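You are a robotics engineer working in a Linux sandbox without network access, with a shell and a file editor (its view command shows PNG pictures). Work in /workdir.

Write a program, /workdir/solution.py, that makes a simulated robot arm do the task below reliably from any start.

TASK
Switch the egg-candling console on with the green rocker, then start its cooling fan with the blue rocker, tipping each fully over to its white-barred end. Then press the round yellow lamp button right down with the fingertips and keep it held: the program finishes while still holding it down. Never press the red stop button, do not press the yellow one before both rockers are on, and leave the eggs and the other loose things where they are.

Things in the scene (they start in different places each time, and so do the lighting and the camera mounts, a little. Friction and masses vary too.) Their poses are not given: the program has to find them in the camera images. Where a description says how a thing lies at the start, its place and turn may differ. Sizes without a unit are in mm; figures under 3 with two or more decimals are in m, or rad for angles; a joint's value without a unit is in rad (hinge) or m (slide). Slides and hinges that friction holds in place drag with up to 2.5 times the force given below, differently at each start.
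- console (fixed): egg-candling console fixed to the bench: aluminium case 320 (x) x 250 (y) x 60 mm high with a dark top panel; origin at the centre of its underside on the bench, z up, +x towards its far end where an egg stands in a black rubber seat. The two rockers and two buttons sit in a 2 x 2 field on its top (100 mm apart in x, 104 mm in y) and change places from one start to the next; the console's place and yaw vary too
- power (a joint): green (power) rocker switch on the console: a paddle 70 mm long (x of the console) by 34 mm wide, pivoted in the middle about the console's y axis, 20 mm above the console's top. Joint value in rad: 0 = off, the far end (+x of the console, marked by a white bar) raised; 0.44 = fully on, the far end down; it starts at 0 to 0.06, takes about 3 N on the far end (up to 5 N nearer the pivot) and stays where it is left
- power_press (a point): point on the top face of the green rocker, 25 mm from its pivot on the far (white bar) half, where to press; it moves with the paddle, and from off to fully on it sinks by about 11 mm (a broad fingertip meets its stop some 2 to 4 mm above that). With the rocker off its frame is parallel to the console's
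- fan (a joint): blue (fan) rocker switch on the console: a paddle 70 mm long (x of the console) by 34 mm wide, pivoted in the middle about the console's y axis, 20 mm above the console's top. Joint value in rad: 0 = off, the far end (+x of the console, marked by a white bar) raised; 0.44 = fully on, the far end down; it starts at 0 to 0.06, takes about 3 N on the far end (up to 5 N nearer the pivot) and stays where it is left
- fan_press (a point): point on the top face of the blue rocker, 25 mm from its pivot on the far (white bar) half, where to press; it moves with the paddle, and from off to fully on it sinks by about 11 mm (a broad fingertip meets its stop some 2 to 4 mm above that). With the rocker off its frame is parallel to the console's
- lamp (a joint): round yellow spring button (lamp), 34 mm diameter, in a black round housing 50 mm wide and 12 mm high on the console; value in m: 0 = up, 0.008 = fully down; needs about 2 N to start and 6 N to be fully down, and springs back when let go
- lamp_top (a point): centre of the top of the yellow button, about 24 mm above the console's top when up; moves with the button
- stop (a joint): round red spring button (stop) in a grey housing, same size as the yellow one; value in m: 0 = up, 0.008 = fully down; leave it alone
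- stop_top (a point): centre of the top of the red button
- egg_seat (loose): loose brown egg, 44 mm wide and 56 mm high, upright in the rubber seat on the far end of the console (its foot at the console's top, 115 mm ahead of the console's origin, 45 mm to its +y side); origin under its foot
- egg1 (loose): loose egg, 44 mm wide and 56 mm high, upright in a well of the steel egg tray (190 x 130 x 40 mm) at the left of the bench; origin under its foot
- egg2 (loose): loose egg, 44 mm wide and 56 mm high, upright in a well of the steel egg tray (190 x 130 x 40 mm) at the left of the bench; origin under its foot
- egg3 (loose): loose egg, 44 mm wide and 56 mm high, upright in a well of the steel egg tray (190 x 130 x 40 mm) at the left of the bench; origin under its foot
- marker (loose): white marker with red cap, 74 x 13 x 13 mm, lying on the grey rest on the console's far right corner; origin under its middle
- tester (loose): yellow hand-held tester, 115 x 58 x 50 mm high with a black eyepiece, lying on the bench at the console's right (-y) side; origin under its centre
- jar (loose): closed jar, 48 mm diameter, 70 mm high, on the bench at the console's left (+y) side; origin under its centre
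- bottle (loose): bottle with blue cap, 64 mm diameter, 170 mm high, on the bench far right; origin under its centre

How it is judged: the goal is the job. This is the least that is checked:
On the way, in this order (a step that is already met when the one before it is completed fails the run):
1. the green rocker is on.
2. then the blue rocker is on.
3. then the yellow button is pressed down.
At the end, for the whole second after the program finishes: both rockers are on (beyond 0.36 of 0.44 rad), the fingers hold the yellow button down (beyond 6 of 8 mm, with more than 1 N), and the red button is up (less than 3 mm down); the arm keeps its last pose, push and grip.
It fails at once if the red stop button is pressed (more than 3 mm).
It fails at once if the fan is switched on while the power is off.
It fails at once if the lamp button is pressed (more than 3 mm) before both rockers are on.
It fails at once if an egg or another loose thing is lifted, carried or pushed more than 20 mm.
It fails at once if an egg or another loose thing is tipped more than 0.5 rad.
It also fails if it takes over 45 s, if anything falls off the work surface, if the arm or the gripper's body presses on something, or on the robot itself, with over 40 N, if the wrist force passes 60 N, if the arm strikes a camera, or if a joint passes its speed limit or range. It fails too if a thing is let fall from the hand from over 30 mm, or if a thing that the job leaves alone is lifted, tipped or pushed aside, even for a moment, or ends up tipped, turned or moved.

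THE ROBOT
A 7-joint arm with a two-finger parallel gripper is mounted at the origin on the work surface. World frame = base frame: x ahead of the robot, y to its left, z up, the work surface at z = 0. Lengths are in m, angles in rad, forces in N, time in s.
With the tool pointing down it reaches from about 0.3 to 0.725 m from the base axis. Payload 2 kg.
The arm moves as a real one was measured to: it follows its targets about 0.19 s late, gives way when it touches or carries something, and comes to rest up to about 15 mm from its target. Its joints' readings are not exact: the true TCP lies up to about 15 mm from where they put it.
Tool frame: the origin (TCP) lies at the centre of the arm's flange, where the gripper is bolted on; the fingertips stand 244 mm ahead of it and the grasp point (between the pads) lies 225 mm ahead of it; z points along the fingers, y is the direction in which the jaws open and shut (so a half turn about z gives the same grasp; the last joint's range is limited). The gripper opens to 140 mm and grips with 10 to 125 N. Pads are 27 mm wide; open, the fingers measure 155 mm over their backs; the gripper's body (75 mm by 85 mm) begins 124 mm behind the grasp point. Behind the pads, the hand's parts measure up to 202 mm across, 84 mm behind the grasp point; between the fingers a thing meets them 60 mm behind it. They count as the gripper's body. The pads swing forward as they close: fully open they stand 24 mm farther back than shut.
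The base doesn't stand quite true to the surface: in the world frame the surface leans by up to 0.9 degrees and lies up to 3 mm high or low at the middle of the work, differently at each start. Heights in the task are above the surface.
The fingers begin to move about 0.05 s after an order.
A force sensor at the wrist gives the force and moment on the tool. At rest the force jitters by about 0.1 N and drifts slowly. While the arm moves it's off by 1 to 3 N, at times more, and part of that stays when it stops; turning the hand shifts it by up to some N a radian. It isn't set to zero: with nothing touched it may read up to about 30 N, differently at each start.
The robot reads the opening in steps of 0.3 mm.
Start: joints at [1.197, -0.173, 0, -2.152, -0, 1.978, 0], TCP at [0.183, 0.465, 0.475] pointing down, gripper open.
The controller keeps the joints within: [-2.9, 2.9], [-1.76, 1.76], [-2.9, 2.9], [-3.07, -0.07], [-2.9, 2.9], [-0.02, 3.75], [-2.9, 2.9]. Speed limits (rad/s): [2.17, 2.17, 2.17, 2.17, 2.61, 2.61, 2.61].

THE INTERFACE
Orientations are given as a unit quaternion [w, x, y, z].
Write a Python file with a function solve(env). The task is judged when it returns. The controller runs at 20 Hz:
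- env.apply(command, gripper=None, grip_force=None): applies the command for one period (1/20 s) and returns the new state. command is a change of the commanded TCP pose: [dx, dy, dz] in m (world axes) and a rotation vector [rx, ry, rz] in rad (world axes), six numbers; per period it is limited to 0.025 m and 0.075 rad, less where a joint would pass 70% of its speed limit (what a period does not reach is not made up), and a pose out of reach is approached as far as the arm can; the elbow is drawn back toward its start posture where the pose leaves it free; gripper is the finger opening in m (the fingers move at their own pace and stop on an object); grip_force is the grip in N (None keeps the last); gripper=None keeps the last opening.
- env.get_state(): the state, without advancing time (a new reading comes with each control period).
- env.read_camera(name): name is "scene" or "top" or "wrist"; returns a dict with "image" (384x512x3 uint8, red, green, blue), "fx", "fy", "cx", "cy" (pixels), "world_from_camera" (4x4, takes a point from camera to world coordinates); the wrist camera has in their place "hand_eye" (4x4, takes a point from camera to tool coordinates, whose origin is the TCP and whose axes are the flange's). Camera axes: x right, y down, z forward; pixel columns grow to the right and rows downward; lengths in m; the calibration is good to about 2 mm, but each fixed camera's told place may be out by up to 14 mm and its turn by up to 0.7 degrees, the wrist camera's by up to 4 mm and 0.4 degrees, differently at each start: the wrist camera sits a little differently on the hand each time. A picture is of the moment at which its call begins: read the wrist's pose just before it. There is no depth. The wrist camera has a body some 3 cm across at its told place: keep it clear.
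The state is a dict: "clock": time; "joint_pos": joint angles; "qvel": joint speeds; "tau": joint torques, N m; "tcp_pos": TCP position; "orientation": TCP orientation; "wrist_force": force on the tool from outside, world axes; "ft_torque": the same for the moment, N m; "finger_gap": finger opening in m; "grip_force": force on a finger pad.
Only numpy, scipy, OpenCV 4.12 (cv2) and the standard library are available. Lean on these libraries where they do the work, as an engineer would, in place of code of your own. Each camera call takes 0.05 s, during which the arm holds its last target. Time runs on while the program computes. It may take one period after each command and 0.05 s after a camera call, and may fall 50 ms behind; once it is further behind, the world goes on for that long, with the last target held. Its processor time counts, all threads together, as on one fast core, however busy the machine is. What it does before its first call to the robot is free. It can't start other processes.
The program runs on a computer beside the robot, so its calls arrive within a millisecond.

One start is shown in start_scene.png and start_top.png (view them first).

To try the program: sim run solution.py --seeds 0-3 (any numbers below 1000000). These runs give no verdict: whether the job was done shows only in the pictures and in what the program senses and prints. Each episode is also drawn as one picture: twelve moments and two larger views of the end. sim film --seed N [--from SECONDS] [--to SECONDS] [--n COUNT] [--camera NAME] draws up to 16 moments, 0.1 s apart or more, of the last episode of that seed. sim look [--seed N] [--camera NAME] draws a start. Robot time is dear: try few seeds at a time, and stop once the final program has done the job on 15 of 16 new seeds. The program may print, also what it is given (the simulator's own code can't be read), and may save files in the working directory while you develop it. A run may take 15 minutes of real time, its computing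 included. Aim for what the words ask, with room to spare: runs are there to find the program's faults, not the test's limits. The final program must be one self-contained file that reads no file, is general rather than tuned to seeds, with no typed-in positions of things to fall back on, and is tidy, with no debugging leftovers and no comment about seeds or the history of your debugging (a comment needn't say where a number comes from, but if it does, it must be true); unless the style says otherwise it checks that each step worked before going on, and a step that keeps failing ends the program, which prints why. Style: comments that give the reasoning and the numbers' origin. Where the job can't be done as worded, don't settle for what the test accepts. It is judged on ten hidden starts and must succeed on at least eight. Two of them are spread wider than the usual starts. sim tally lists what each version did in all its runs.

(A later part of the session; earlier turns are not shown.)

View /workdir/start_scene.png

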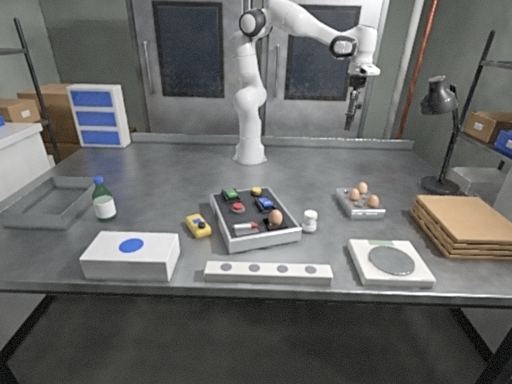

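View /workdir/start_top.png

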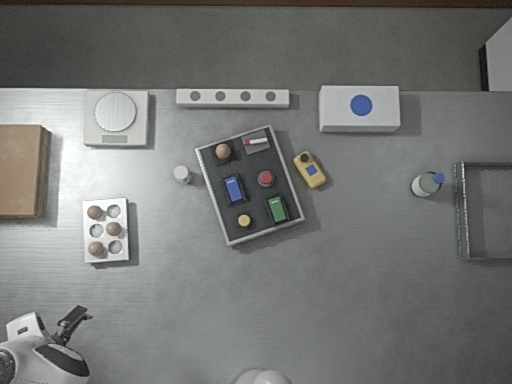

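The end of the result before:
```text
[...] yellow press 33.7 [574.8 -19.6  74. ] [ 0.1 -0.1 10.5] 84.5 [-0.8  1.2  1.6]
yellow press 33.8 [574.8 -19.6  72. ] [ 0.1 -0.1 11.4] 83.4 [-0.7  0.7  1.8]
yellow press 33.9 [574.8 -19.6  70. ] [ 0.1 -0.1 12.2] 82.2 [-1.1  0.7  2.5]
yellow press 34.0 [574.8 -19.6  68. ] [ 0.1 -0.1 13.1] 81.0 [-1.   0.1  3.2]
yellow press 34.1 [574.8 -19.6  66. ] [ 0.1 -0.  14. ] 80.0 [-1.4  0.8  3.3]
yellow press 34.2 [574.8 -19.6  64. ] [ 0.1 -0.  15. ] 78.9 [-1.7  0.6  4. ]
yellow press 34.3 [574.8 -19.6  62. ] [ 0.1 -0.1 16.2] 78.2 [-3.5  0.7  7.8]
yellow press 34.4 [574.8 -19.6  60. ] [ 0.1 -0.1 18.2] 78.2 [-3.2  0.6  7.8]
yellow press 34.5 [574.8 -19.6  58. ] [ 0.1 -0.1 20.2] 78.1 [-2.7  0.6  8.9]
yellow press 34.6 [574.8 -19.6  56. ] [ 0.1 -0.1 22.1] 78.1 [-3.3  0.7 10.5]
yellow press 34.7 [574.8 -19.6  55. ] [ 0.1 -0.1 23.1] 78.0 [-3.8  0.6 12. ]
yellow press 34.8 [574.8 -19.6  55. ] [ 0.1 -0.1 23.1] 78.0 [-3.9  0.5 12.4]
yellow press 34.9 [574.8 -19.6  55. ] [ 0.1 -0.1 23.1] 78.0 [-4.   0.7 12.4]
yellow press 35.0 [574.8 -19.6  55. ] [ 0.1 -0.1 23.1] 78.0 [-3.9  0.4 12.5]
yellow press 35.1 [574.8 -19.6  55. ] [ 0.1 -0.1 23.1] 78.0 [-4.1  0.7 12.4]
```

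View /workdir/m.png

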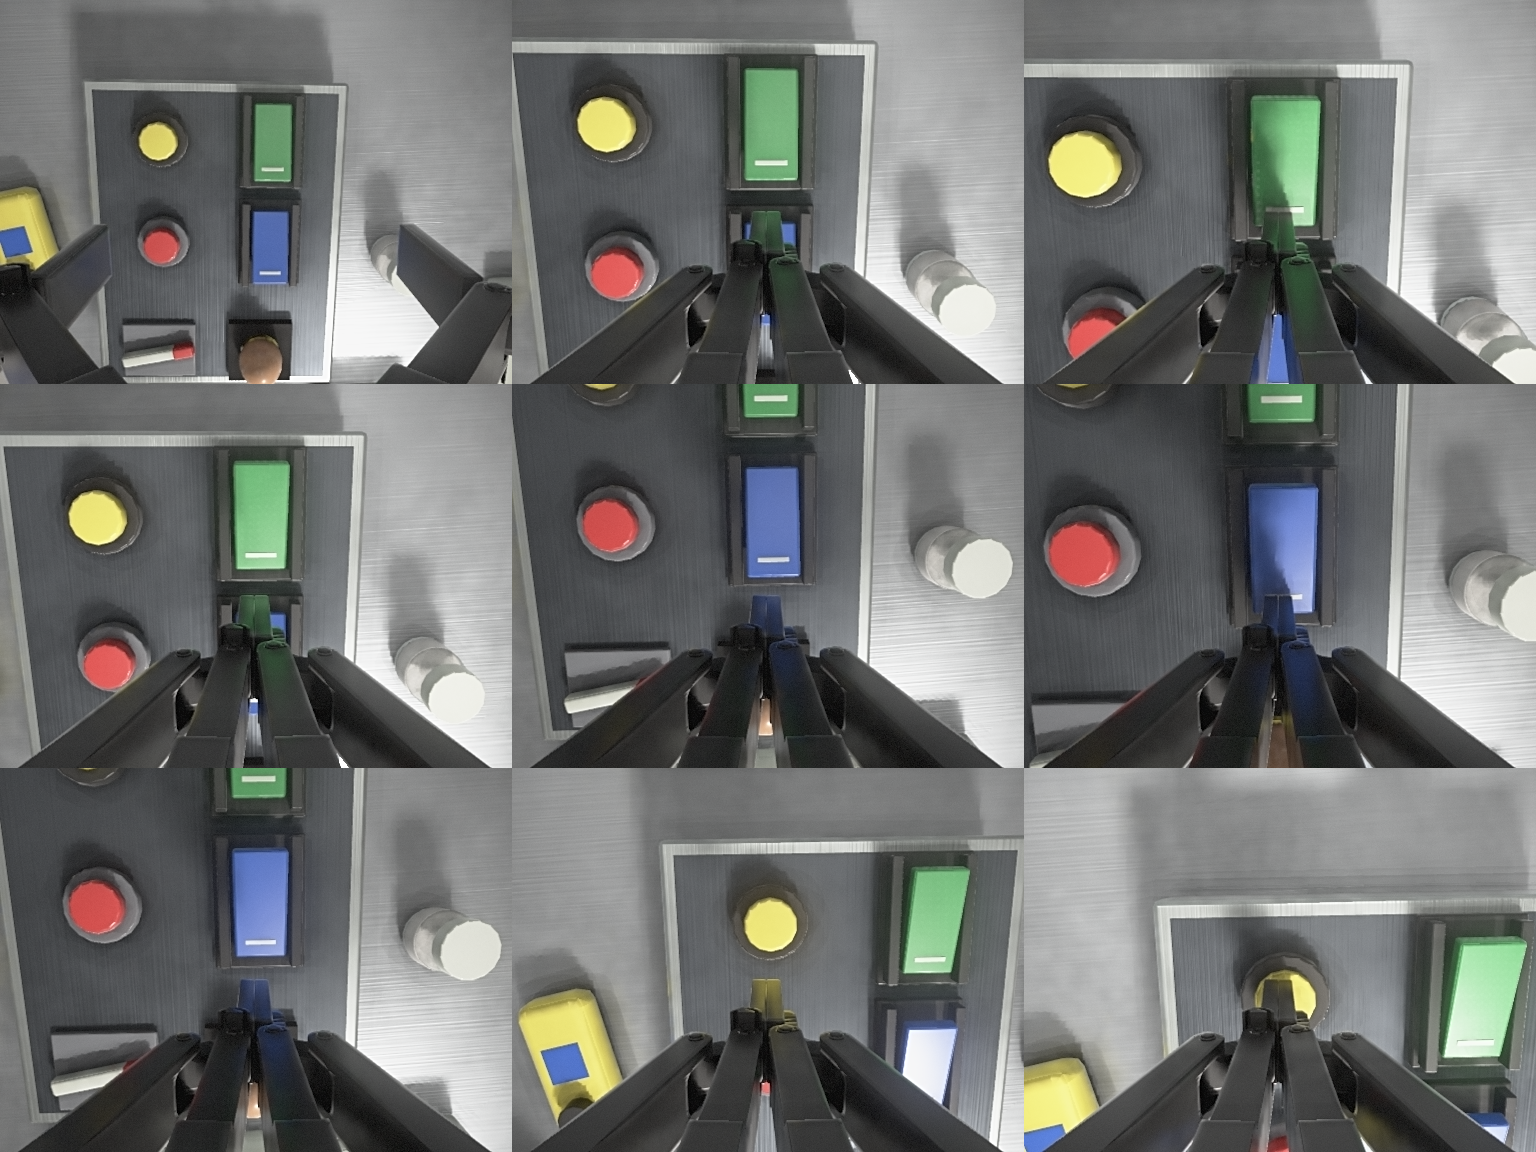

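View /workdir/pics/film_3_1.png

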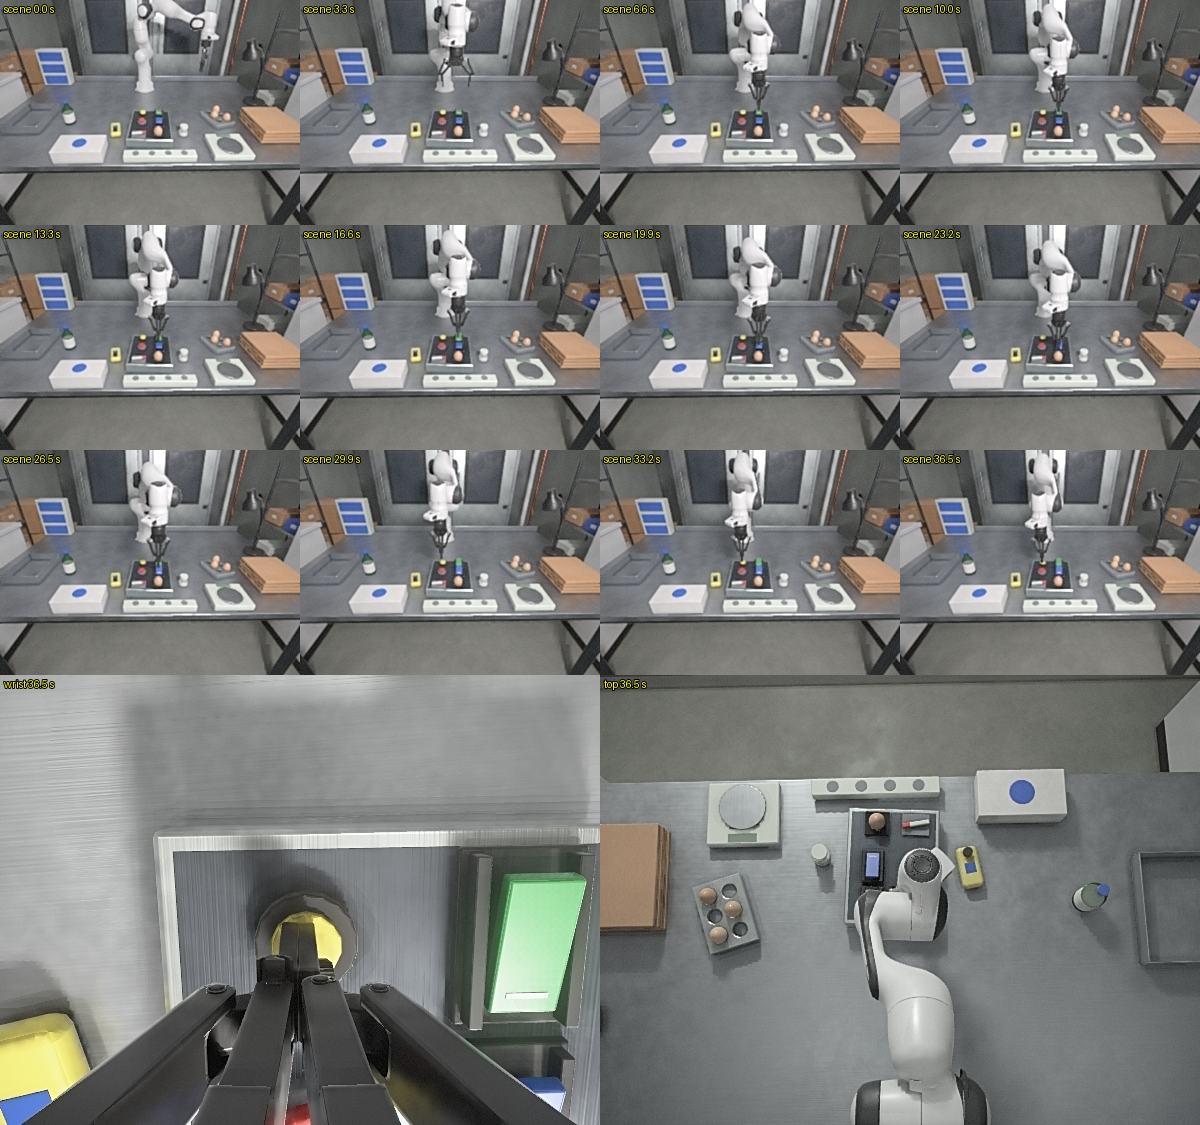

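```bash
cd /workdir; for s in 2 3 4 5 6; do sim look --seed $s --camera wrist; done; python3 -c "
import pickle,cv2,numpy as np
np.set_printoptions(precision=4,suppress=True,linewidth=200)
out=[]
for k in (0,1):
  L,P=pickle.load(open(f'd/r{k}.pkl','rb'))
  W=[p for p in P if p[0] not in('top','C')]
  c=W[0][1];H=c['hand_eye'];print(H,c['fx'],c['cx'],c['cy'])
  def pr(X):
    q=(np.array(X)-H[:3,3])@H[:3,:3];return q[:2]/q[2]*c['fx']+[c['cx'],c['cy']]
  row=[]
  for i,pts,box in((0,[(-.0135,s*.07,.22) for s in(1,-1)],(40,180)),(0,[(-.0135,s*.07,.22) for s in(1,-1)],(350,180)),(2,[(-.0135,s*.0075,.244) for s in(1,-1)],(195,140)),(5,[(-.0135,s*.0075,.244) for s in(1,-1)],(195,140))):
    im=cv2.resize(W[i][1]['image'][box[1]:box[1]+120,box[0]:box[0]+120],None,fx=3.5,fy=3.5,interpolation=cv2.INTER_CUBIC)
    for X in pts:
      u=pr(X);print(u);cv2.circle(im,tuple(((u-box+.5)*3.5).astype(int)),3,(255,0,0),-1)
    row.append(im)
  out.append(np.hstack(row))
cv2.imwrite('m.png',np.vstack(out)[...,::-1])
I=[cv2.imread(f'pics/look_{i}.png') for i in range(9,15)]
cv2.imwrite('m2.png',np.vstack([np.hstack(I[:3]),np.hstack(I[3:])]))
"
```

View /workdir/m.png

View /workdir/m2.png

```text
picture: /workdir/pics/look_10.png
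picture: /workdir/pics/look_11.png
picture: /workdir/pics/look_12.png
picture: /workdir/pics/look_13.png
picture: /workdir/pics/look_14.png
[[ 0.0004  0.9777  0.2099 -0.0699]
 [-1.      0.0006 -0.0008  0.0015]
 [-0.0009 -0.2099  0.9777  0.0203]
 [ 0.      0.      0.      1.    ]] 429.70283067115577 255.2122480037397 191.7474607372714
[112.6407 219.2696]
[403.1518 219.0829]
[112.6407 219.2696]
[403.1518 219.0829]
[243.6384 207.0034]
[271.5965 206.9861]
[243.6384 207.0034]
[271.5965 206.9861]
[[ 0.0004  0.9777  0.2099 -0.0699]
 [-1.      0.0006 -0.0008  0.0015]
 [-0.0009 -0.2099  0.9777  0.0203]
 [ 0.      0.      0.      1.    ]] 429.70283067115577 255.2122480037397 191.7474607372714
[112.6414 219.2737]
[403.1543 219.0871]
[112.6414 219.2737]
[403.1543 219.0871]
[243.6397 207.0071]
[271.598  206.9897]
[243.6397 207.0071]
[271.598  206.9897]
```

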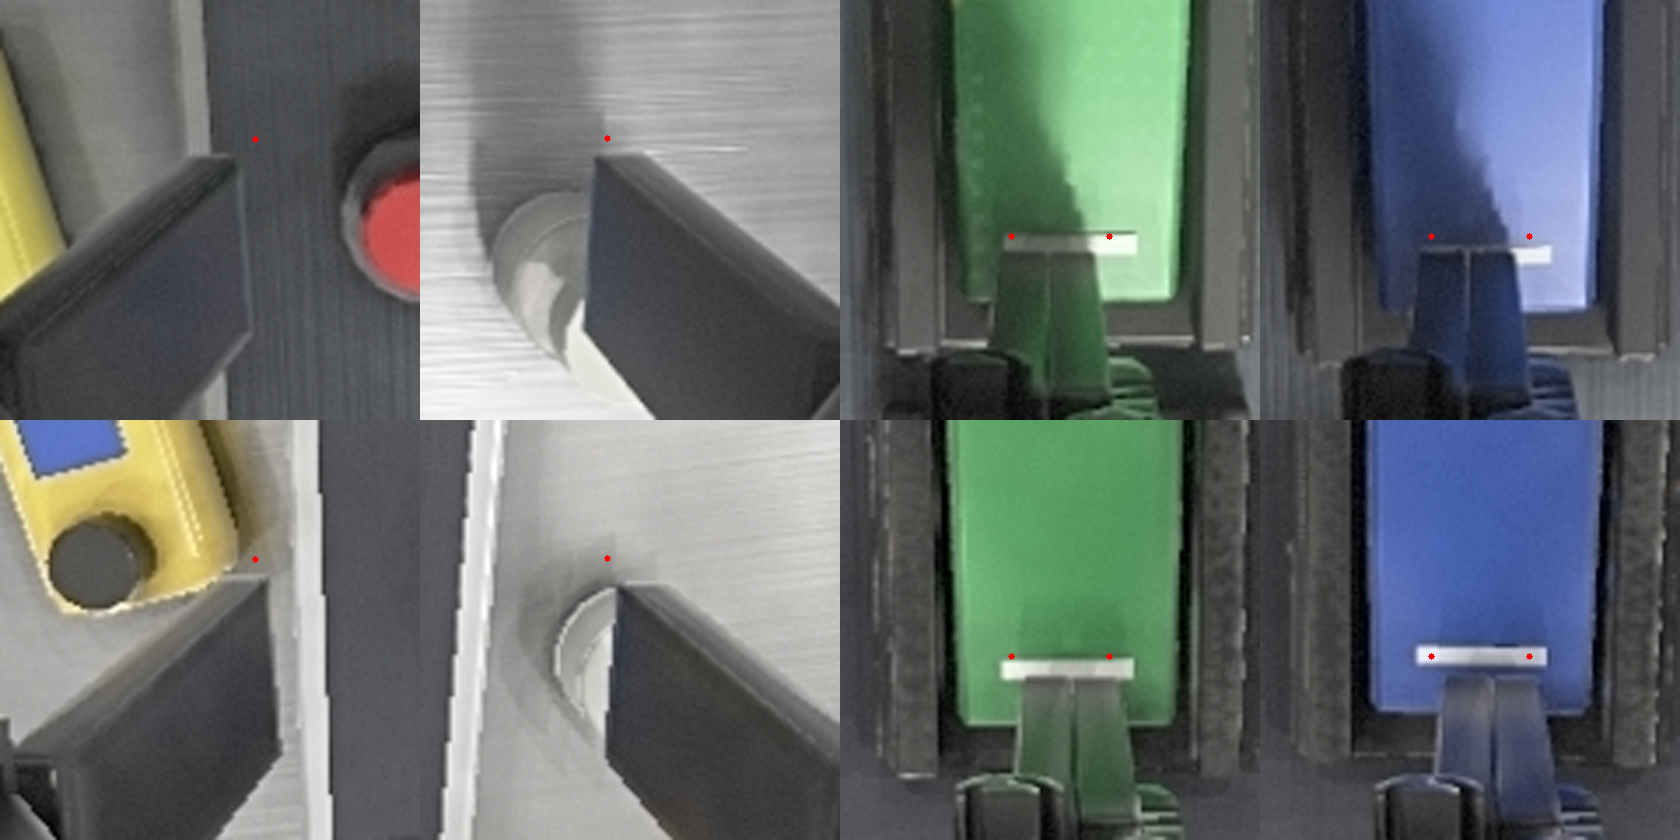

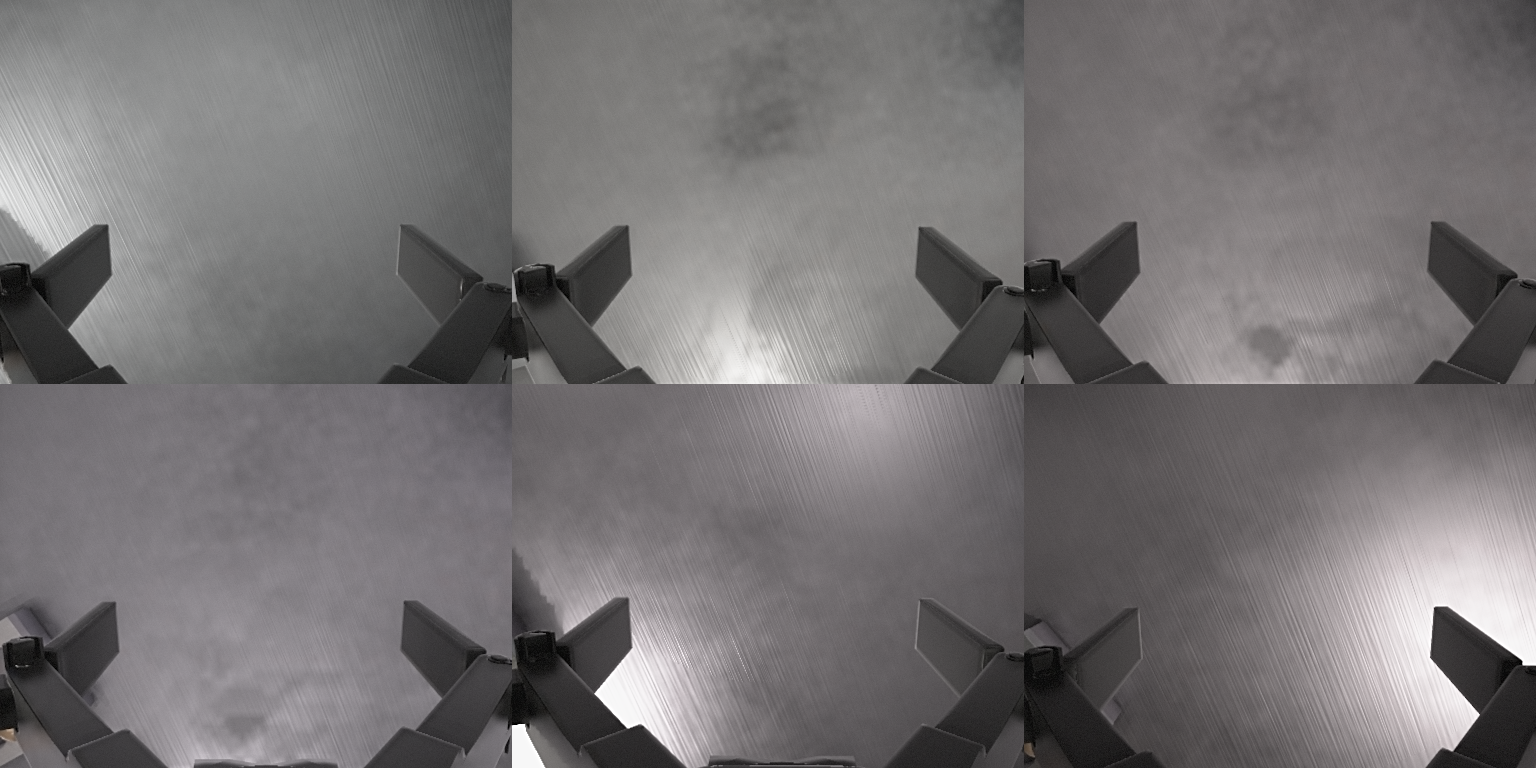

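```bash
cd /workdir; cat > reach.py <<'E'
exec(open('v1.py').read().split('def solve')[0])
def solve(env):
    a=Arm(env);a.gap=0.
    a.move(np.array([.68,0,.25]),0.);a.settle()
    for x,z in((.72,.25),(.72,.17),(.75,.17),(.78,.17),(.81,.17)):
        a.move(np.array([x,0,z]));a.settle();print(x,z,a.state['joint_pos'],a.rot().apply([0,0,1]))
E
sim run reach.py --seeds 2; for s in $(seq 10 41); do sim look --seed $s --camera top >/dev/null; done; ls pics | tail -60 | tr '\n' ' '
```

```text
seed 2: ran (16.7 s)
  peaks (forces smoothed over 0.04 s; joint_speed as a share of its limit): {'wrist_N': 1.56, 'joint_speed': 0.46}
  printed:
     settle  29 [-0.0021  0.0006  0.0011] 4.95
     settle  29 [ 0.0052 -0.0004  0.0004] 7.05
    0.72 0.25 [ 0.0473  0.5805 -0.0805 -1.081   0.0522  1.6749 -0.0383] [ 0.0151  0.0074 -0.9999]
     settle  28 [ 0.0001 -0.     -0.    ] 9.1
    0.72 0.17 [ 0.0243  0.5686 -0.0399 -1.3017  0.0331  1.8733 -0.0323] [ 0.0037  0.0101 -0.9999]
     settle  29 [ 0.0024 -0.0003  0.0005] 11.2
    0.75 0.17 [ 0.0119  0.7058 -0.0256 -1.0756  0.0252  1.7923 -0.0258] [ 0.0112  0.0079 -0.9999]
     settle  29 [-0.0001 -0.002   0.0009] 13.3
    0.78 0.17 [ 0.0037  0.9592 -0.0222 -0.6315  0.0231  1.5914 -0.0234] [ 0.0008  0.0049 -1.    ]
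     settle  29 [-0.013   0.0002 -0.0033] 15.4
    0.81 0.17 [ 0.0035  1.0406 -0.018  -0.5042  0.0207  1.5818 -0.0205] [ 0.0371  0.005  -0.9993]
seed 2 drawn, picture: /workdir/pics/film_4_2.png
1 run
film_1_2.png film_3_1.png film_3_2.png film_4_2.png look_1.png look_10.png look_11.png look_12.png look_13.png look_14.png look_15.png look_16.png look_17.png look_18.png look_19.png look_2.png look_20.png look_21.png look_22.png look_23.png look_24.png look_25.png look_26.png look_27.png look_28.png look_29.png look_3.png look_30.png look_31.png look_32.png look_33.png look_34.png look_35.png look_36.png look_37.png look_38.png look_39.png look_4.png look_40.png look_41.png look_42.png look_43.png look_44.png look_45.png look_46.png look_5.png look_6.png look_7.png look_8.png look_9.png
```

```bash
cd /workdir; cat > solution.py <<'E'
"""Egg-candling console: green rocker on, blue rocker on, then hold the yellow button down.

The top camera finds the 2 x 2 field of controls roughly, the wrist camera finds it exactly, and
each control is pushed straight down with the shut fingertips until the force sensor feels its
stop. Wrist pictures are turned into positions with the same joint readings that steer the
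fingertips, so the error of those readings (up to 15 mm) cancels.

Lengths are in m, angles in rad, forces in N. A control's "centre" is the middle of its coloured
body, which is what the middle of its outline in a picture shows.
"""
import itertools
from collections import deque, namedtuple

import cv2
import numpy as np
from scipy.ndimage import map_coordinates, white_tophat
from scipy.optimize import least_squares
from scipy.spatial.transform import Rotation

UP = np.array([0.0, 0.0, 1.0])

# ---- The robot -----------------------------------------------------------------------------
PERIOD = 0.05
TIP = np.array([0.0, 0.0, 0.244])  # shut fingertips in the tool frame
LAG_STEPS = 5                      # the arm's 0.19 s lag, plus the period a command takes
TRIM_GAIN = 0.1                    # per period: a 0.5 s loop, twice the lag, so it is stable
PRESS_SPEED = 0.025                # lag x speed x stiffness (measured 700 N/m): 4 N overshoot
TOUCH_FORCE = 2.0                  # what the lightest control, the button, needs to start

# ---- The console ---------------------------------------------------------------------------
# size:   outline from above, length and width. The task's sizes plus the side faces in view.
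# height: of the centre. Case 60 mm, plus the 20 mm pivot or half way up the button (12 to 24 mm).
# hue:    OpenCV hue range around the measured colour; above 180 it wraps round to 0.
Look = namedtuple("Look", "size height hue")
LOOKS = {
    "green": Look((0.072, 0.035), 0.080, (48, 85)),
    "blue": Look((0.072, 0.035), 0.080, (103, 125)),
    "yellow": Look((0.036, 0.035), 0.078, (17, 36)),
    "red": Look((0.036, 0.035), 0.078, (172, 186)),
}
ROCKERS = ("green", "blue")
SLOTS = np.array(list(itertools.product((-0.050, 0.050), (-0.052, 0.052), (0.0,))))
# The controls' measured saturation runs from 65 to 145 with camera and light, so several
# thresholds are tried and the outline nearest the true size is kept.
SATURATIONS = (30, 45, 65, 90)

# ---- The presses ---------------------------------------------------------------------------
# aim:    fingertip centre ahead of the control's centre. The tips are 27 mm long, so at 29 mm
#         their near edge, which finishes the stroke, has 15 mm of lever; 6 mm of aiming error
#         neither robs it of that lever nor takes it off the end of the 35 mm half paddle.
# top:    first contact above the centre: the paddle's raised end (measured), the button's top.
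# travel: least stroke that counts. A rocker gives 11 to 13 mm (measured), the button 8 mm,
#         less what is lost before the touch is felt.
# force:  push that proves the stop. A rocker drags with at most 2.5 x 5 N, the button needs 6 N;
#         both pushes leave room for 3 N of sensor error and stay far below the 40 N limit.
Press = namedtuple("Press", "aim top travel force")
ROCKER_PRESS = Press(aim=0.029, top=0.008, travel=0.009, force=18.0)
BUTTON_PRESS = Press(aim=0.0, top=0.005, travel=0.006, force=12.0)

SURVEY_HEIGHT = 0.17  # tips above the field: it fits the picture even if 40 mm off
CLEAR_HEIGHT = 0.05   # tips above the centres between controls: 14 mm over the seated egg
HOVER_HEIGHT = 0.03   # a press starts here, some 20 mm above the control
LOOK_AHEAD = 0.045    # tips this far beyond a centre leave the whole control in the picture
ATTEMPTS = 3
LAST_START = 37.0     # an attempt takes up to 8 s and the job must end within 45 s

Blob = namedtuple("Blob", "centre direction misfit")


class StepFailed(Exception):
    """A step did not work; the message says why."""


def about_z(yaw):
    return Rotation.from_euler("z", yaw)


class View:
    """One picture with its camera's pose in the world."""

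    def __init__(self, shot, world_from_camera):
        self.image = shot["image"]
        self.hsv = cv2.cvtColor(cv2.GaussianBlur(self.image, (3, 3), 0), cv2.COLOR_RGB2HSV)
        self.focal = np.array([shot["fx"], shot["fy"]])
        self.principal = np.array([shot["cx"], shot["cy"]])
        self.axes, self.origin = world_from_camera[:3, :3], world_from_camera[:3, 3]

    def project(self, points):
        local = (points - self.origin) @ self.axes
        return local[:, :2] / local[:, 2:] * self.focal + self.principal

    def onto_plane(self, pixels, height):
        rays = np.c_[(pixels - self.principal) / self.focal, np.ones(len(pixels))] @ self.axes.T
        return self.origin + rays * ((height - self.origin[2]) / rays[:, 2:])

    def blobs(self, colour, height):
        """Patches with a control's colour and size, the best-fitting outline of each."""
        look = LOOKS[colour]
        low, high = look.hue
        pixel = (self.origin[2] - height) / self.focal[0]
        tolerance = 0.005 + 4 * pixel  # side faces, and colour edges blurred over a few pixels
        found = []
        for saturation in SATURATIONS:
            # Below a brightness of 60 the hue of the black parts is noise.
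            mask = cv2.inRange(self.hsv, (low, saturation, 60), (high, 255, 255))
            if high > 180:
                mask |= cv2.inRange(self.hsv, (0, saturation, 60), (high - 180, 255, 255))
            for contour in cv2.findContours(mask, cv2.RETR_LIST, cv2.CHAIN_APPROX_NONE)[0]:
                if cv2.contourArea(contour) * pixel**2 < 0.3 * look.size[0] * look.size[1]:
                    continue
                hull = self.onto_plane(cv2.convexHull(contour)[:, 0], height)
                hull_mm = np.float32(hull[:, :2] * 1000)
                _, sides, angle = cv2.minAreaRect(hull_mm)
                misfit = np.abs(np.sort(sides)[::-1] / 1000 - look.size).max()
                if misfit < tolerance:
                    m = cv2.moments(hull_mm)
                    centre = np.r_[np.array([m["m10"], m["m01"]]) / m["m00"] / 1000, height]
                    direction = np.radians(angle if sides[0] > sides[1] else angle + 90)
                    found.append(Blob(centre, direction, misfit))
        kept = []
        for blob in sorted(found, key=lambda b: b.misfit):
            if all(np.linalg.norm(blob.centre - k.centre) > look.size[1] for k in kept):
                kept.append(blob)
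        return kept

    def bar_contrast(self, centre, axis):
        """How much a narrow white stripe stands out on the half of a paddle that axis points to."""
        line = centre + np.outer(np.arange(0.014, 0.033, 0.0005), axis)
        whiteness = map_coordinates(self.image.min(axis=2).astype(float),
                                    self.project(line).T[::-1], order=1, mode="nearest")
        return white_tophat(whiteness, 17).max()  # 17 samples = 8 mm, twice the bar's width


def match_slots(blobs):
    """Lay {colour: blob} on the 2 x 2 field: (worst miss, middle, yaw, slot of each blob)."""
    # A paddle's direction is only known to a half turn, hence the doubled angles. Of the two
    # answers this gives the one that points away from the robot.
    yaw = np.angle(sum(np.exp(2j * blobs[c].direction) for c in ROCKERS if c in blobs)) / 2
    local = about_z(-yaw).apply([b.centre for b in blobs.values()])
    middle = (local.min(axis=0) + local.max(axis=0)) / 2
    miss = np.linalg.norm((local - middle)[:, None] - SLOTS, axis=2)
    slots = miss.argmin(axis=1)
    worst = miss.min(axis=1).max() if len(set(slots)) == len(slots) else np.inf
    return worst, about_z(yaw).apply(middle), yaw, slots


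def find_field(view):
    """The controls' centres by colour and the console's yaw, or None.

    Only blobs that form the field's pattern count, which rules out the tester, the bottle's cap
    and the like. Three are enough if glare hides one: it has the remaining slot.
    """
    candidates = {c: view.blobs(c, look.height) for c, look in LOOKS.items()}
    for count in (4, 3):
        groups = [dict(zip(colours, blobs))
                  for colours in itertools.combinations(LOOKS, count)
                  for blobs in itertools.product(*(candidates[c] for c in colours))]
        group = min(groups, key=lambda g: match_slots(g)[0], default=None)
        if group and match_slots(group)[0] < 0.015:  # a wrong height alone can make 5 mm
            break
    else:
        return None

    _, middle, yaw, slots = match_slots(group)
    colours = list(group) + [c for c in LOOKS if c not in group]
    slots = list(slots) + [s for s in range(4) if s not in slots]
    model = SLOTS[slots] + np.outer([LOOKS[c].height for c in colours], UP)
    seen = view.project(np.array([b.centre for b in group.values()]))

    def placed(pose):
        return pose[:3] + about_z(pose[3]).apply(model)

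    # The known spacing of the slots gives the distance, and so the height, from one picture.
    fit = least_squares(lambda pose: (view.project(placed(pose)[:len(seen)]) - seen).ravel(),
                        np.r_[middle[:2], 0.0, yaw])
    return dict(zip(colours, placed(fit.x))), fit.x[3]


class Arm:
    """Steers the fingertips, with the tool pointing down."""

    def __init__(self, env):
        self.env = env
        self.state = env.get_state()
        self.goal = self.tip
        self.attitude = self.rotation
        self.recent_goals = deque([self.goal] * LAG_STEPS, maxlen=LAG_STEPS)
        self.opening = None

    @property
    def rotation(self):
        return Rotation.from_quat(self.state["orientation"], scalar_first=True)

    @property
    def tip(self):
        return self.state["tcp_pos"] + self.rotation.apply(TIP)

    def step(self, goal, attitude=None, trim=(0, 0, 0)):
        """One period towards a new fingertip goal.

        Joint friction leaves the tips several mm from the commanded pose. On the axes marked in
        trim, their error against the goal of one lag ago is worked off.
        """
        attitude = self.attitude if attitude is None else attitude
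        shift = (goal - attitude.apply(TIP)) - (self.goal - self.attitude.apply(TIP))
        shift += TRIM_GAIN * np.array(trim) * (self.recent_goals[0] - self.tip)
        turn = (attitude * self.attitude.inv()).as_rotvec()
        self.state = self.env.apply(np.r_[shift, turn], gripper=self.opening)
        self.goal, self.attitude = goal, attitude
        self.recent_goals.append(goal)

    def move(self, goal, yaw=None, speed=0.1):
        """A straight, smoothly started and ended move; yaw is that of the tool's x axis."""
        start, attitude = self.goal, self.attitude
        turn = np.zeros(3)
        if yaw is not None:
            turn = (about_z(yaw) * Rotation.from_euler("x", np.pi) * attitude.inv()).as_rotvec()
        # Turning at 0.6 rad/s on average stays well inside what the controller passes on.
        duration = max(0.5, np.linalg.norm(goal - start) / speed, np.linalg.norm(turn) / 0.6)
        for t in np.linspace(0, 1, int(duration / PERIOD) + 1)[1:]:
            share = t * t * (3 - 2 * t)
            self.step(start + share * (goal - start), Rotation.from_rotvec(share * turn) * attitude)

    def settle(self, tolerance):
        """Wait, at most 1.5 s, until the tips stand still near the goal; returns their error."""
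        trail = deque(maxlen=3)
        for count in range(30):
            self.step(self.goal, trim=(1, 1, 1) if count >= LAG_STEPS else (0, 0, 0))
            trail.append(self.tip)
            error = np.linalg.norm(self.tip - self.goal)
            still = np.linalg.norm(trail[-1] - trail[0]) < 0.0008
            if count >= LAG_STEPS and still and error < tolerance:
                break
        return error

    def mean_force(self, steps):
        """Hold the command and average the wrist force."""
        readings = []
        for _ in range(steps):
            self.step(self.goal)
            readings.append(self.state["wrist_force"])
        return np.mean(readings, axis=0)

    def look(self):
        self.state = self.env.get_state()
        shot = self.env.read_camera("wrist")
        world_from_tool = np.eye(4)
        world_from_tool[:3, :3] = self.rotation.as_matrix()
        world_from_tool[:3, 3] = self.state["tcp_pos"]
        return View(shot, world_from_tool @ shot["hand_eye"])

    def push_down(self, force, floor):
        """Go down until the push reaches force or the tips reach floor, and stay there.

        Returns the height at which the touch began and the force now held.
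        """
        zero = self.mean_force(3)  # the sensor has an offset, which moves as the arm does
        touch = self.tip[2]
        # At 700 N/m the goal runs some 35 mm below the tips; 50 mm would mean a sensor fault.
        while self.tip[2] > floor and self.tip[2] - self.goal[2] < 0.05:
            felt = self.state["wrist_force"] - zero
            if felt[2] > force or np.linalg.norm(felt[:2]) > force:
                break
            free = felt[2] < TOUCH_FORCE
            if free:
                touch = self.tip[2]
            # In contact, trimming would only wind up a sideways force.
            self.step(self.goal - PRESS_SPEED * PERIOD * UP, trim=(free, free, 0))
        self.mean_force(LAG_STEPS)  # let the arm catch up
        return touch, (self.mean_force(3) - zero)[2]


def survey(env, arm):
    """Find the field from the top camera, then exactly from above it with the wrist camera."""
    for _ in range(ATTEMPTS):
        shot = env.read_camera("top")
        field = find_field(View(shot, shot["world_from_camera"]))
        if field:
            break
    else:
        raise StepFailed("the top camera does not show the console's controls")

    centres, yaw = field
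    # The top camera is too far away to tell height; the console's known height is better.
    middle = np.mean(list(centres.values()), axis=0)
    above = np.r_[middle[:2], LOOKS["green"].height + SURVEY_HEIGHT]
    # The fingers are still open, so they hide none of the field. Stepping aside moves any glare.
    for aside in (0.0, 0.04, -0.04):
        arm.move(above + about_z(yaw).apply([0, aside, 0]), yaw, speed=0.2)
        arm.settle(0.015)
        view = arm.look()
        field = find_field(view)
        if field:
            break
    else:
        raise StepFailed("the wrist camera does not show the console's controls")

    centres, yaw = field
    axis = about_z(yaw).apply([1, 0, 0])
    far, near = (sum(view.bar_contrast(centres[c], end) for c in ROCKERS) for end in (axis, -axis))
    if near > far:
        raise StepFailed("the rockers' white bars are not on their far ends")
    return centres, yaw


def press_once(arm, colour, centre, yaw, press):
    """Aim at one control and push it to its stop. Returns what went wrong, or None."""
    axis = about_z(yaw).apply([1, 0, 0])
    # The tips' thin side (15 mm) goes across the paddle, well clear of the cheeks beside it.
    arm.move(centre + LOOK_AHEAD * axis + CLEAR_HEIGHT * UP, yaw)
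    arm.settle(0.01)
    if arm.state["finger_gap"] > 0.003:
        return "the fingers are not shut"
    # A close look mends the survey's last few mm; if glare spoils it, the survey stands.
    for blob in arm.look().blobs(colour, centre[2]):
        if np.linalg.norm(blob.centre - centre) < 0.01:
            centre = blob.centre

    arm.move(centre + press.aim * axis + HOVER_HEIGHT * UP)
    if arm.settle(0.004) > 0.01:
        return "the arm cannot get above it"

    top = centre[2] + press.top
    # 22 mm is more than any stroke plus the camera's error, yet above the console's panel.
    touch, held = arm.push_down(press.force, floor=top - 0.022)
    # Sensor error can make a touch show late (or early), so the camera's height bounds it.
    travel = np.clip(touch, top, top + 0.004) - arm.tip[2]
    print(f"{colour}: went down {travel * 1000:.1f} mm ({(touch - arm.tip[2]) * 1000:.1f} mm by "
          f"touch alone), {held:.1f} N at the end, at {arm.state['clock']:.1f} s")
    if held < press.force - 3.0:
        return "no firm stop was felt"
    if travel < press.travel:
        return "it stopped short of its full stroke"
    return None


def operate(arm, colour, centre, yaw):
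    """Work one control, trying again if need be. The button is left held down."""
    press = ROCKER_PRESS if colour in ROCKERS else BUTTON_PRESS
    for _ in range(ATTEMPTS):
        if arm.state["clock"] > LAST_START:
            raise StepFailed(f"no time is left for the {colour} control")
        fault = press_once(arm, colour, centre, yaw, press)
        if fault or colour in ROCKERS:
            # Straight up before any sideways move, so that no other control is brushed.
            arm.move(np.r_[arm.goal[:2], centre[2] + CLEAR_HEIGHT])
        if not fault:
            return
        print(f"{colour}: {fault}")
    raise StepFailed(f"the {colour} control failed {ATTEMPTS} times: {fault}")


def solve(env):
    arm = Arm(env)
    try:
        centres, yaw = survey(env, arm)
        arm.opening = 0.0
        for colour in (*ROCKERS, "yellow"):
            operate(arm, colour, centres[colour], yaw)
    except StepFailed as failure:
        print(f"Stopped: {failure}")
    else:
        print("Both rockers are on and the lamp button is held down.")
E
cat > off.py <<'E'
import pickle,time,glob
from solution import *
np.set_printoptions(precision=3,suppress=True,linewidth=160)
o,v,l=pickle.load(open('d/probe.pkl','rb'))
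for i in [*range(1,9),*range(15,47)]:
    c=dict(o['top']);c['image']=cv2.imread(f'pics/look_{i}.png')[...,::-1].copy()
    t=time.time();V=View(c,c['world_from_camera']);f=find_field(V);t=time.time()-t
    if not f: print(i,'FAIL');continue
    m=[min([b.misfit*1e3 for b in V.blobs(k,.08) if np.linalg.norm((b.centre-p)[:2])<.03],default=-1) for k,p in f[0].items()]
    print(i,i-5,np.mean(list(f[0].values()),0),round(f[1],2),np.array(m).round(1),[len(V.blobs(k,.08)) for k in LOOKS],'r',round(max(np.hypot(*f[0][k][:2]) for k in ROCKERS),3),round(t,3))
for k in(0,1):
    L,P=pickle.load(open(f'd/r{k}.pkl','rb'))
    V=View(*P[1][1:]);C,y=find_field(V);ax=about_z(y).apply([1,0,0]);print(C,y,[(V.bar_contrast(C[c],ax),V.bar_contrast(C[c],-ax)) for c in ROCKERS])
    for t,s,T in P[3:]:
        n=t.split()[0];print(t,[(b.centre-C[n],b.misfit) for b in View(s,T).blobs(n,C[n][2])])
E
python3 off.py
```

```text
1 -4 [0.632 0.04  0.066] -0.01 [7.7 5.1 6.7 2.1] [1, 1, 2, 2] r 0.688 0.014
2 -3 [ 0.522 -0.032  0.087] -0.16 [3.  3.6 3.6 1.2] [1, 1, 3, 1] r 0.58 0.007
3 -2 [0.56  0.008 0.102] 0.46 [10.   8.2  4.9  2.3] [1, 1, 2, 2] r 0.586 0.007
4 -1 [0.527 0.084 0.082] -0.44 [6.2 7.4 3.1 1.3] [1, 1, 2, 2] r 0.527 0.007
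5 0 [0.621 0.106 0.071] -0.17 [6.2 7.8 1.5 3.5] [1, 1, 3, 2] r 0.663 0.008
6 1 [ 0.565 -0.084  0.111] -0.22 [3.  3.6 1.8 0.5] [1, 1, 6, 2] r 0.619 0.009
7 2 [0.545 0.014 0.112] -0.34 [6.2 9.3 4.7 1.2] [1, 1, 3, 2] r 0.611 0.01
8 3 [ 0.529 -0.007  0.117] 0.17 [7.3 6.5 1.7 3.4] [1, 1, 2, 1] r 0.572 0.007
15 10 [ 0.554 -0.037  0.097] -0.18 [5.1 8.9 4.4 1.3] [1, 1, 2, 2] r 0.613 0.007
16 11 [ 0.6   -0.055  0.093] -0.72 [8.9 6.  1.7 1.9] [2, 1, 2, 2] r 0.674 0.007
17 12 [0.567 0.099 0.077] -0.39 [6.9 6.3 3.3 2. ] [1, 1, 2, 2] r 0.595 0.007
18 13 [0.616 0.058 0.098] -0.18 [4.6 5.9 2.  2.7] [1, 1, 2, 1] r 0.655 0.007
19 14 [0.497 0.063 0.108] 0.14 [3.9 7.1 2.  1.9] [1, 1, 4, 2] r 0.554 0.007
20 15 [0.529 0.048 0.099] -0.65 [4.  9.3 5.4 1.1] [1, 1, 2, 2] r 0.537 0.007
21 16 [ 0.526 -0.131  0.081] 0.13 [5.1 7.3 3.5 1.6] [1, 1, 5, 2] r 0.609 0.009
22 17 [ 0.579 -0.129  0.119] -0.4 [4.8 7.3 3.6 1.3] [1, 1, 2, 2] r 0.653 0.008
23 18 [0.57  0.085 0.094] 0.03 [7.8 4.4 4.1 1.4] [1, 1, 2, 2] r 0.634 0.007
24 19 [0.58  0.016 0.1  ] -0.26 [7.  7.  1.9 1.5] [1, 1, 4, 2] r 0.617 0.008
25 20 [ 0.576 -0.033  0.103] -0.33 [5.9 7.  3.4 1.5] [1, 1, 2, 2] r 0.641 0.007
26 21 [0.577 0.099 0.096] -0.05 [6.3 9.2 4.4 2.4] [1, 1, 2, 2] r 0.647 0.007
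27 22 [ 0.562 -0.062  0.124] 0.43 [5.  6.1 1.6 2.1] [1, 1, 2, 2] r 0.636 0.007
28 23 [ 0.598 -0.038  0.073] -0.69 [4.1 8.4 1.7 0.9] [1, 1, 2, 2] r 0.67 0.007
29 24 [ 0.572 -0.068  0.09 ] -0.24 [7.1 9.5 4.8 3.7] [1, 1, 2, 2] r 0.536 0.006
30 25 [ 0.627 -0.07   0.099] 0.4 [8.2 8.  2.2 1.8] [1, 1, 2, 2] r 0.653 0.007
31 26 [0.538 0.014 0.097] 0.16 [8.2 8.8 5.5 2.6] [1, 1, 2, 2] r 0.596 0.007
32 27 [ 0.569 -0.152  0.091] -0.22 [3.4 9.  4.  1.7] [2, 1, 2, 2] r 0.639 0.007
33 28 [0.471 0.135 0.092] -0.25 [8.6 6.2 2.7 1.4] [1, 1, 3, 2] r 0.511 0.009
34 29 [ 0.527 -0.024  0.123] 0.03 [7.2 7.9 1.6 2.6] [1, 1, 5, 2] r 0.584 0.01
35 30 [ 0.631 -0.025  0.108] 0.07 [2.4 8.2 2.1 1.2] [1, 1, 3, 2] r 0.678 0.007
36 31 [ 0.536 -0.041  0.094] 0.19 [4.9 6.8 1.6 1.4] [1, 1, 2, 2] r 0.506 0.007
37 32 [0.617 0.077 0.132] 0.31 [8.  8.4 5.1 0.9] [1, 1, 3, 2] r 0.664 0.007
38 33 [ 0.537 -0.032  0.11 ] 0.09 [8.8 4.8 4.8 1.6] [1, 1, 2, 2] r 0.582 0.007
39 34 [0.538 0.029 0.089] -0.31 [9.5 6.2 4.6 3.2] [1, 1, 2, 2] r 0.605 0.007
40 35 [0.542 0.044 0.092] 0.2 [7.4 7.  1.8 1.3] [1, 1, 2, 2] r 0.601 0.007
41 36 [ 0.522 -0.066  0.074] -0.59 [6.3 7.8 3.8 1.5] [1, 1, 2, 2] r 0.552 0.007
42 37 [0.556 0.078 0.104] 0.39 [10.6  7.9  4.3  3.2] [1, 1, 2, 2] r 0.624 0.007
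43 38 [0.515 0.005 0.117] -0.24 [8.8 5.9 4.6 1.6] [1, 1, 2, 2] r 0.483 0.008
44 39 [0.505 0.057 0.093] -0.13 [1.8 4.8 2.2 1.3] [1, 1, 3, 2] r 0.476 0.007
45 40 [0.606 0.059 0.075] 0.14 [7.7 8.4 1.9 1.6] [1, 1, 2, 2] r 0.659 0.007
46 41 [0.484 0.134 0.13 ] 0.54 [4.1 5.8 2.5 2.3] [1, 1, 2, 2] r 0.565 0.007
{'green': array([0.586, 0.082, 0.084]), 'blue': array([0.686, 0.076, 0.084]), 'yellow': array([ 0.58 , -0.022,  0.082]), 'red': array([ 0.68 , -0.028,  0.082])} -0.05952252585825903 [(np.float64(105.99393022528815), np.float64(10.279128802419592)), (np.float64(139.8786112840852), np.float64(5.434775869916692))]
green look [(array([-0.002,  0.003,  0.   ]), np.float64(0.0006589584350585875))]
green press [(array([-0.005,  0.005,  0.   ]), np.float64(0.0049885559082031156))]
green lift [(array([-0.003,  0.004,  0.   ]), np.float64(0.003187641143798825)), (array([0.08 , 0.001, 0.   ]), np.float64(0.005576572418212893))]
blue look [(array([-0.002,  0.003,  0.   ]), np.float64(0.0012435188293457022))]
blue press [(array([-0.006,  0.005,  0.   ]), np.float64(0.0053464660644531176))]
blue lift [(array([-0.004,  0.003,  0.   ]), np.float64(0.002422584533691402)), (array([0.073, 0.   , 0.   ]), np.float64(0.006838340759277334))]
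yellow look [(array([-0.003,  0.002,  0.   ]), np.float64(0.0007943191528320265)), (array([ 0.083, -0.144,  0.   ]), np.float64(0.005208887100219724))]
yellow press [(array([-0.007,  0.005,  0.   ]), np.float64(0.005691852569580082)), (array([ 0.042, -0.128,  0.   ]), np.float64(0.0063785171508789))]
{'green': array([ 0.462, -0.087,  0.083]), 'blue': array([ 0.578, -0.001,  0.083]), 'yellow': array([ 0.561, -0.104,  0.081]), 'red': array([0.48 , 0.016, 0.081])} -0.16628722221295872 [(np.float64(125.54913306202403), np.float64(14.334961338099703)), (np.float64(151.37827539337326), np.float64(7.033530533515801))]
green look [(array([-0.001,  0.001,  0.   ]), np.float64(0.0013048629760742114))]
green press [(array([-0.004,  0.003,  0.   ]), np.float64(0.006582702636718743))]
green lift [(array([-0.003,  0.002,  0.   ]), np.float64(0.0016606292724609256))]
blue look [(array([-0.001,  0.003,  0.   ]), np.float64(0.0012907791137695274))]
blue press [(array([-0.004,  0.004,  0.   ]), np.float64(0.004894897460937492))]
blue lift [(array([-0.002,  0.003,  0.   ]), np.float64(0.0010392532348632716))]
yellow look [(array([-0.002,  0.001,  0.   ]), np.float64(0.0005406074523925802)), (array([-0.054, -0.117,  0.   ]), np.float64(0.006236454010009763))]
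yellow press []
```

```bash
cd /workdir; python3 - <<'E'
s=open('solution.py').read()
s=s.replace("top=0.005, travel=0.006","top=0.004, travel=0.006")
s=s.replace("first contact above the centre: the paddle's raised end (measured), the button's top.","first contact above the centre, as measured: the paddle's raised end, the button's top.")
s=s.replace("# 22 mm is more","# 20 mm is more").replace("top - 0.022","top - 0.02")
open('solution.py','w').write(s)
E
cat > tail.txt <<'E'

import pickle, os
LOG=[];PICS=[]
_step=Arm.step;_look=Arm.look;_solve=solve;_op=operate;_pd=Arm.push_down
def step(s,*a,**k):
    _step(s,*a,**k);LOG.append((s.state['clock'],s.goal.copy(),s.tip,np.array(s.state['wrist_force'])))
def look(s,tag='look'):
    v=_look(s);PICS.append((tag,dict(image=v.image,fx=v.focal[0],fy=v.focal[1],cx=v.principal[0],cy=v.principal[1]),np.r_[np.c_[v.axes,v.origin],[[0,0,0,1]]]));return v
def pd(s,*a,**k):
    r=_pd(s,*a,**k);print('   xy err',np.round((s.tip-s.goal)*1e3,1));look(s,'press');return r
def operate(arm,c,centre,yaw):
    _op(arm,c,centre,yaw)
    if c in ROCKERS:
        arm.move(centre+about_z(yaw).apply([LOOK_AHEAD,0,CLEAR_HEIGHT]));arm.settle(.01);look(arm,'after')
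Arm.step=step;Arm.look=look;Arm.push_down=pd
def solve(env):
    _solve(env)
    k=len([f for f in os.listdir('d') if f.startswith('s')]);pickle.dump((LOG,PICS),open(f'd/s{k}.pkl','wb'))
E
cat solution.py tail.txt > dev.py; for s in 11 30 41; do sim run dev.py --seeds $s; done; python3 -c "
import pickle,cv2,numpy as np
R=[]
for k in range(3):
  L,P=pickle.load(open(f'd/s{k}.pkl','rb'))
  R.append(np.hstack([p[1]['image'][20:280,160:360] for p in P[1:9]]))
cv2.imwrite('m.png',np.vstack(R)[...,::-1])"
```

View /workdir/m.png

```text
seed 11: ran (28.35 s)
  peaks (forces smoothed over 0.04 s; joint_speed as a share of its limit): {'wrist_N': 20.61, 'joint_speed': 0.32}
  printed:
       xy err [-1.3 -1.2 38.4]
    green: went down 12.4 mm (14.7 mm by touch alone), 19.6 N at the end, at 12.0 s
       xy err [-0.4 -1.2 34.7]
    blue: went down 13.5 mm (14.4 mm by touch alone), 20.1 N at the end, at 19.7 s
       xy err [-0.9 -0.3 27.3]
    yellow: went down 9.2 mm (9.2 mm by touch alone), 14.6 N at the end, at 27.0 s
    Both rockers are on and the lamp button is held down.
seed 11 drawn, picture: /workdir/pics/film_5_11.png
1 run
seed 30: ran (28.3 s)
  peaks (forces smoothed over 0.04 s; joint_speed as a share of its limit): {'wrist_N': 20.43, 'joint_speed': 0.3}
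  printed:
       xy err [ 0.4  0.4 35.6]
    green: went down 11.6 mm (11.6 mm by touch alone), 19.9 N at the end, at 10.9 s
       xy err [-0.7 -0.4 40. ]
    blue: went down 12.2 mm (12.2 mm by touch alone), 19.8 N at the end, at 19.3 s
       xy err [-1.7  0.4 27.5]
    yellow: went down 8.5 mm (8.5 mm by touch alone), 13.5 N at the end, at 26.9 s
    Both rockers are on and the lamp button is held down.
seed 30 drawn, picture: /workdir/pics/film_6_30.png
1 run
seed 41: ran (27.1 s)
  peaks (forces smoothed over 0.04 s; joint_speed as a share of its limit): {'wrist_N': 21.34, 'joint_speed': 0.21}
  printed:
       xy err [ 1.5  1.1 36.1]
    green: went down 14.4 mm (12.8 mm by touch alone), 19.6 N at the end, at 10.6 s
       xy err [ 1.4  0.3 32.8]
    blue: went down 13.9 mm (12.0 mm by touch alone), 20.1 N at the end, at 18.1 s
       xy err [ 0.1  0.  23.7]
    yellow: went down 14.1 mm (8.9 mm by touch alone), 13.9 N at the end, at 25.8 s
    Both rockers are on and the lamp button is held down.
seed 41 drawn, picture: /workdir/pics/film_7_41.png
1 run
```

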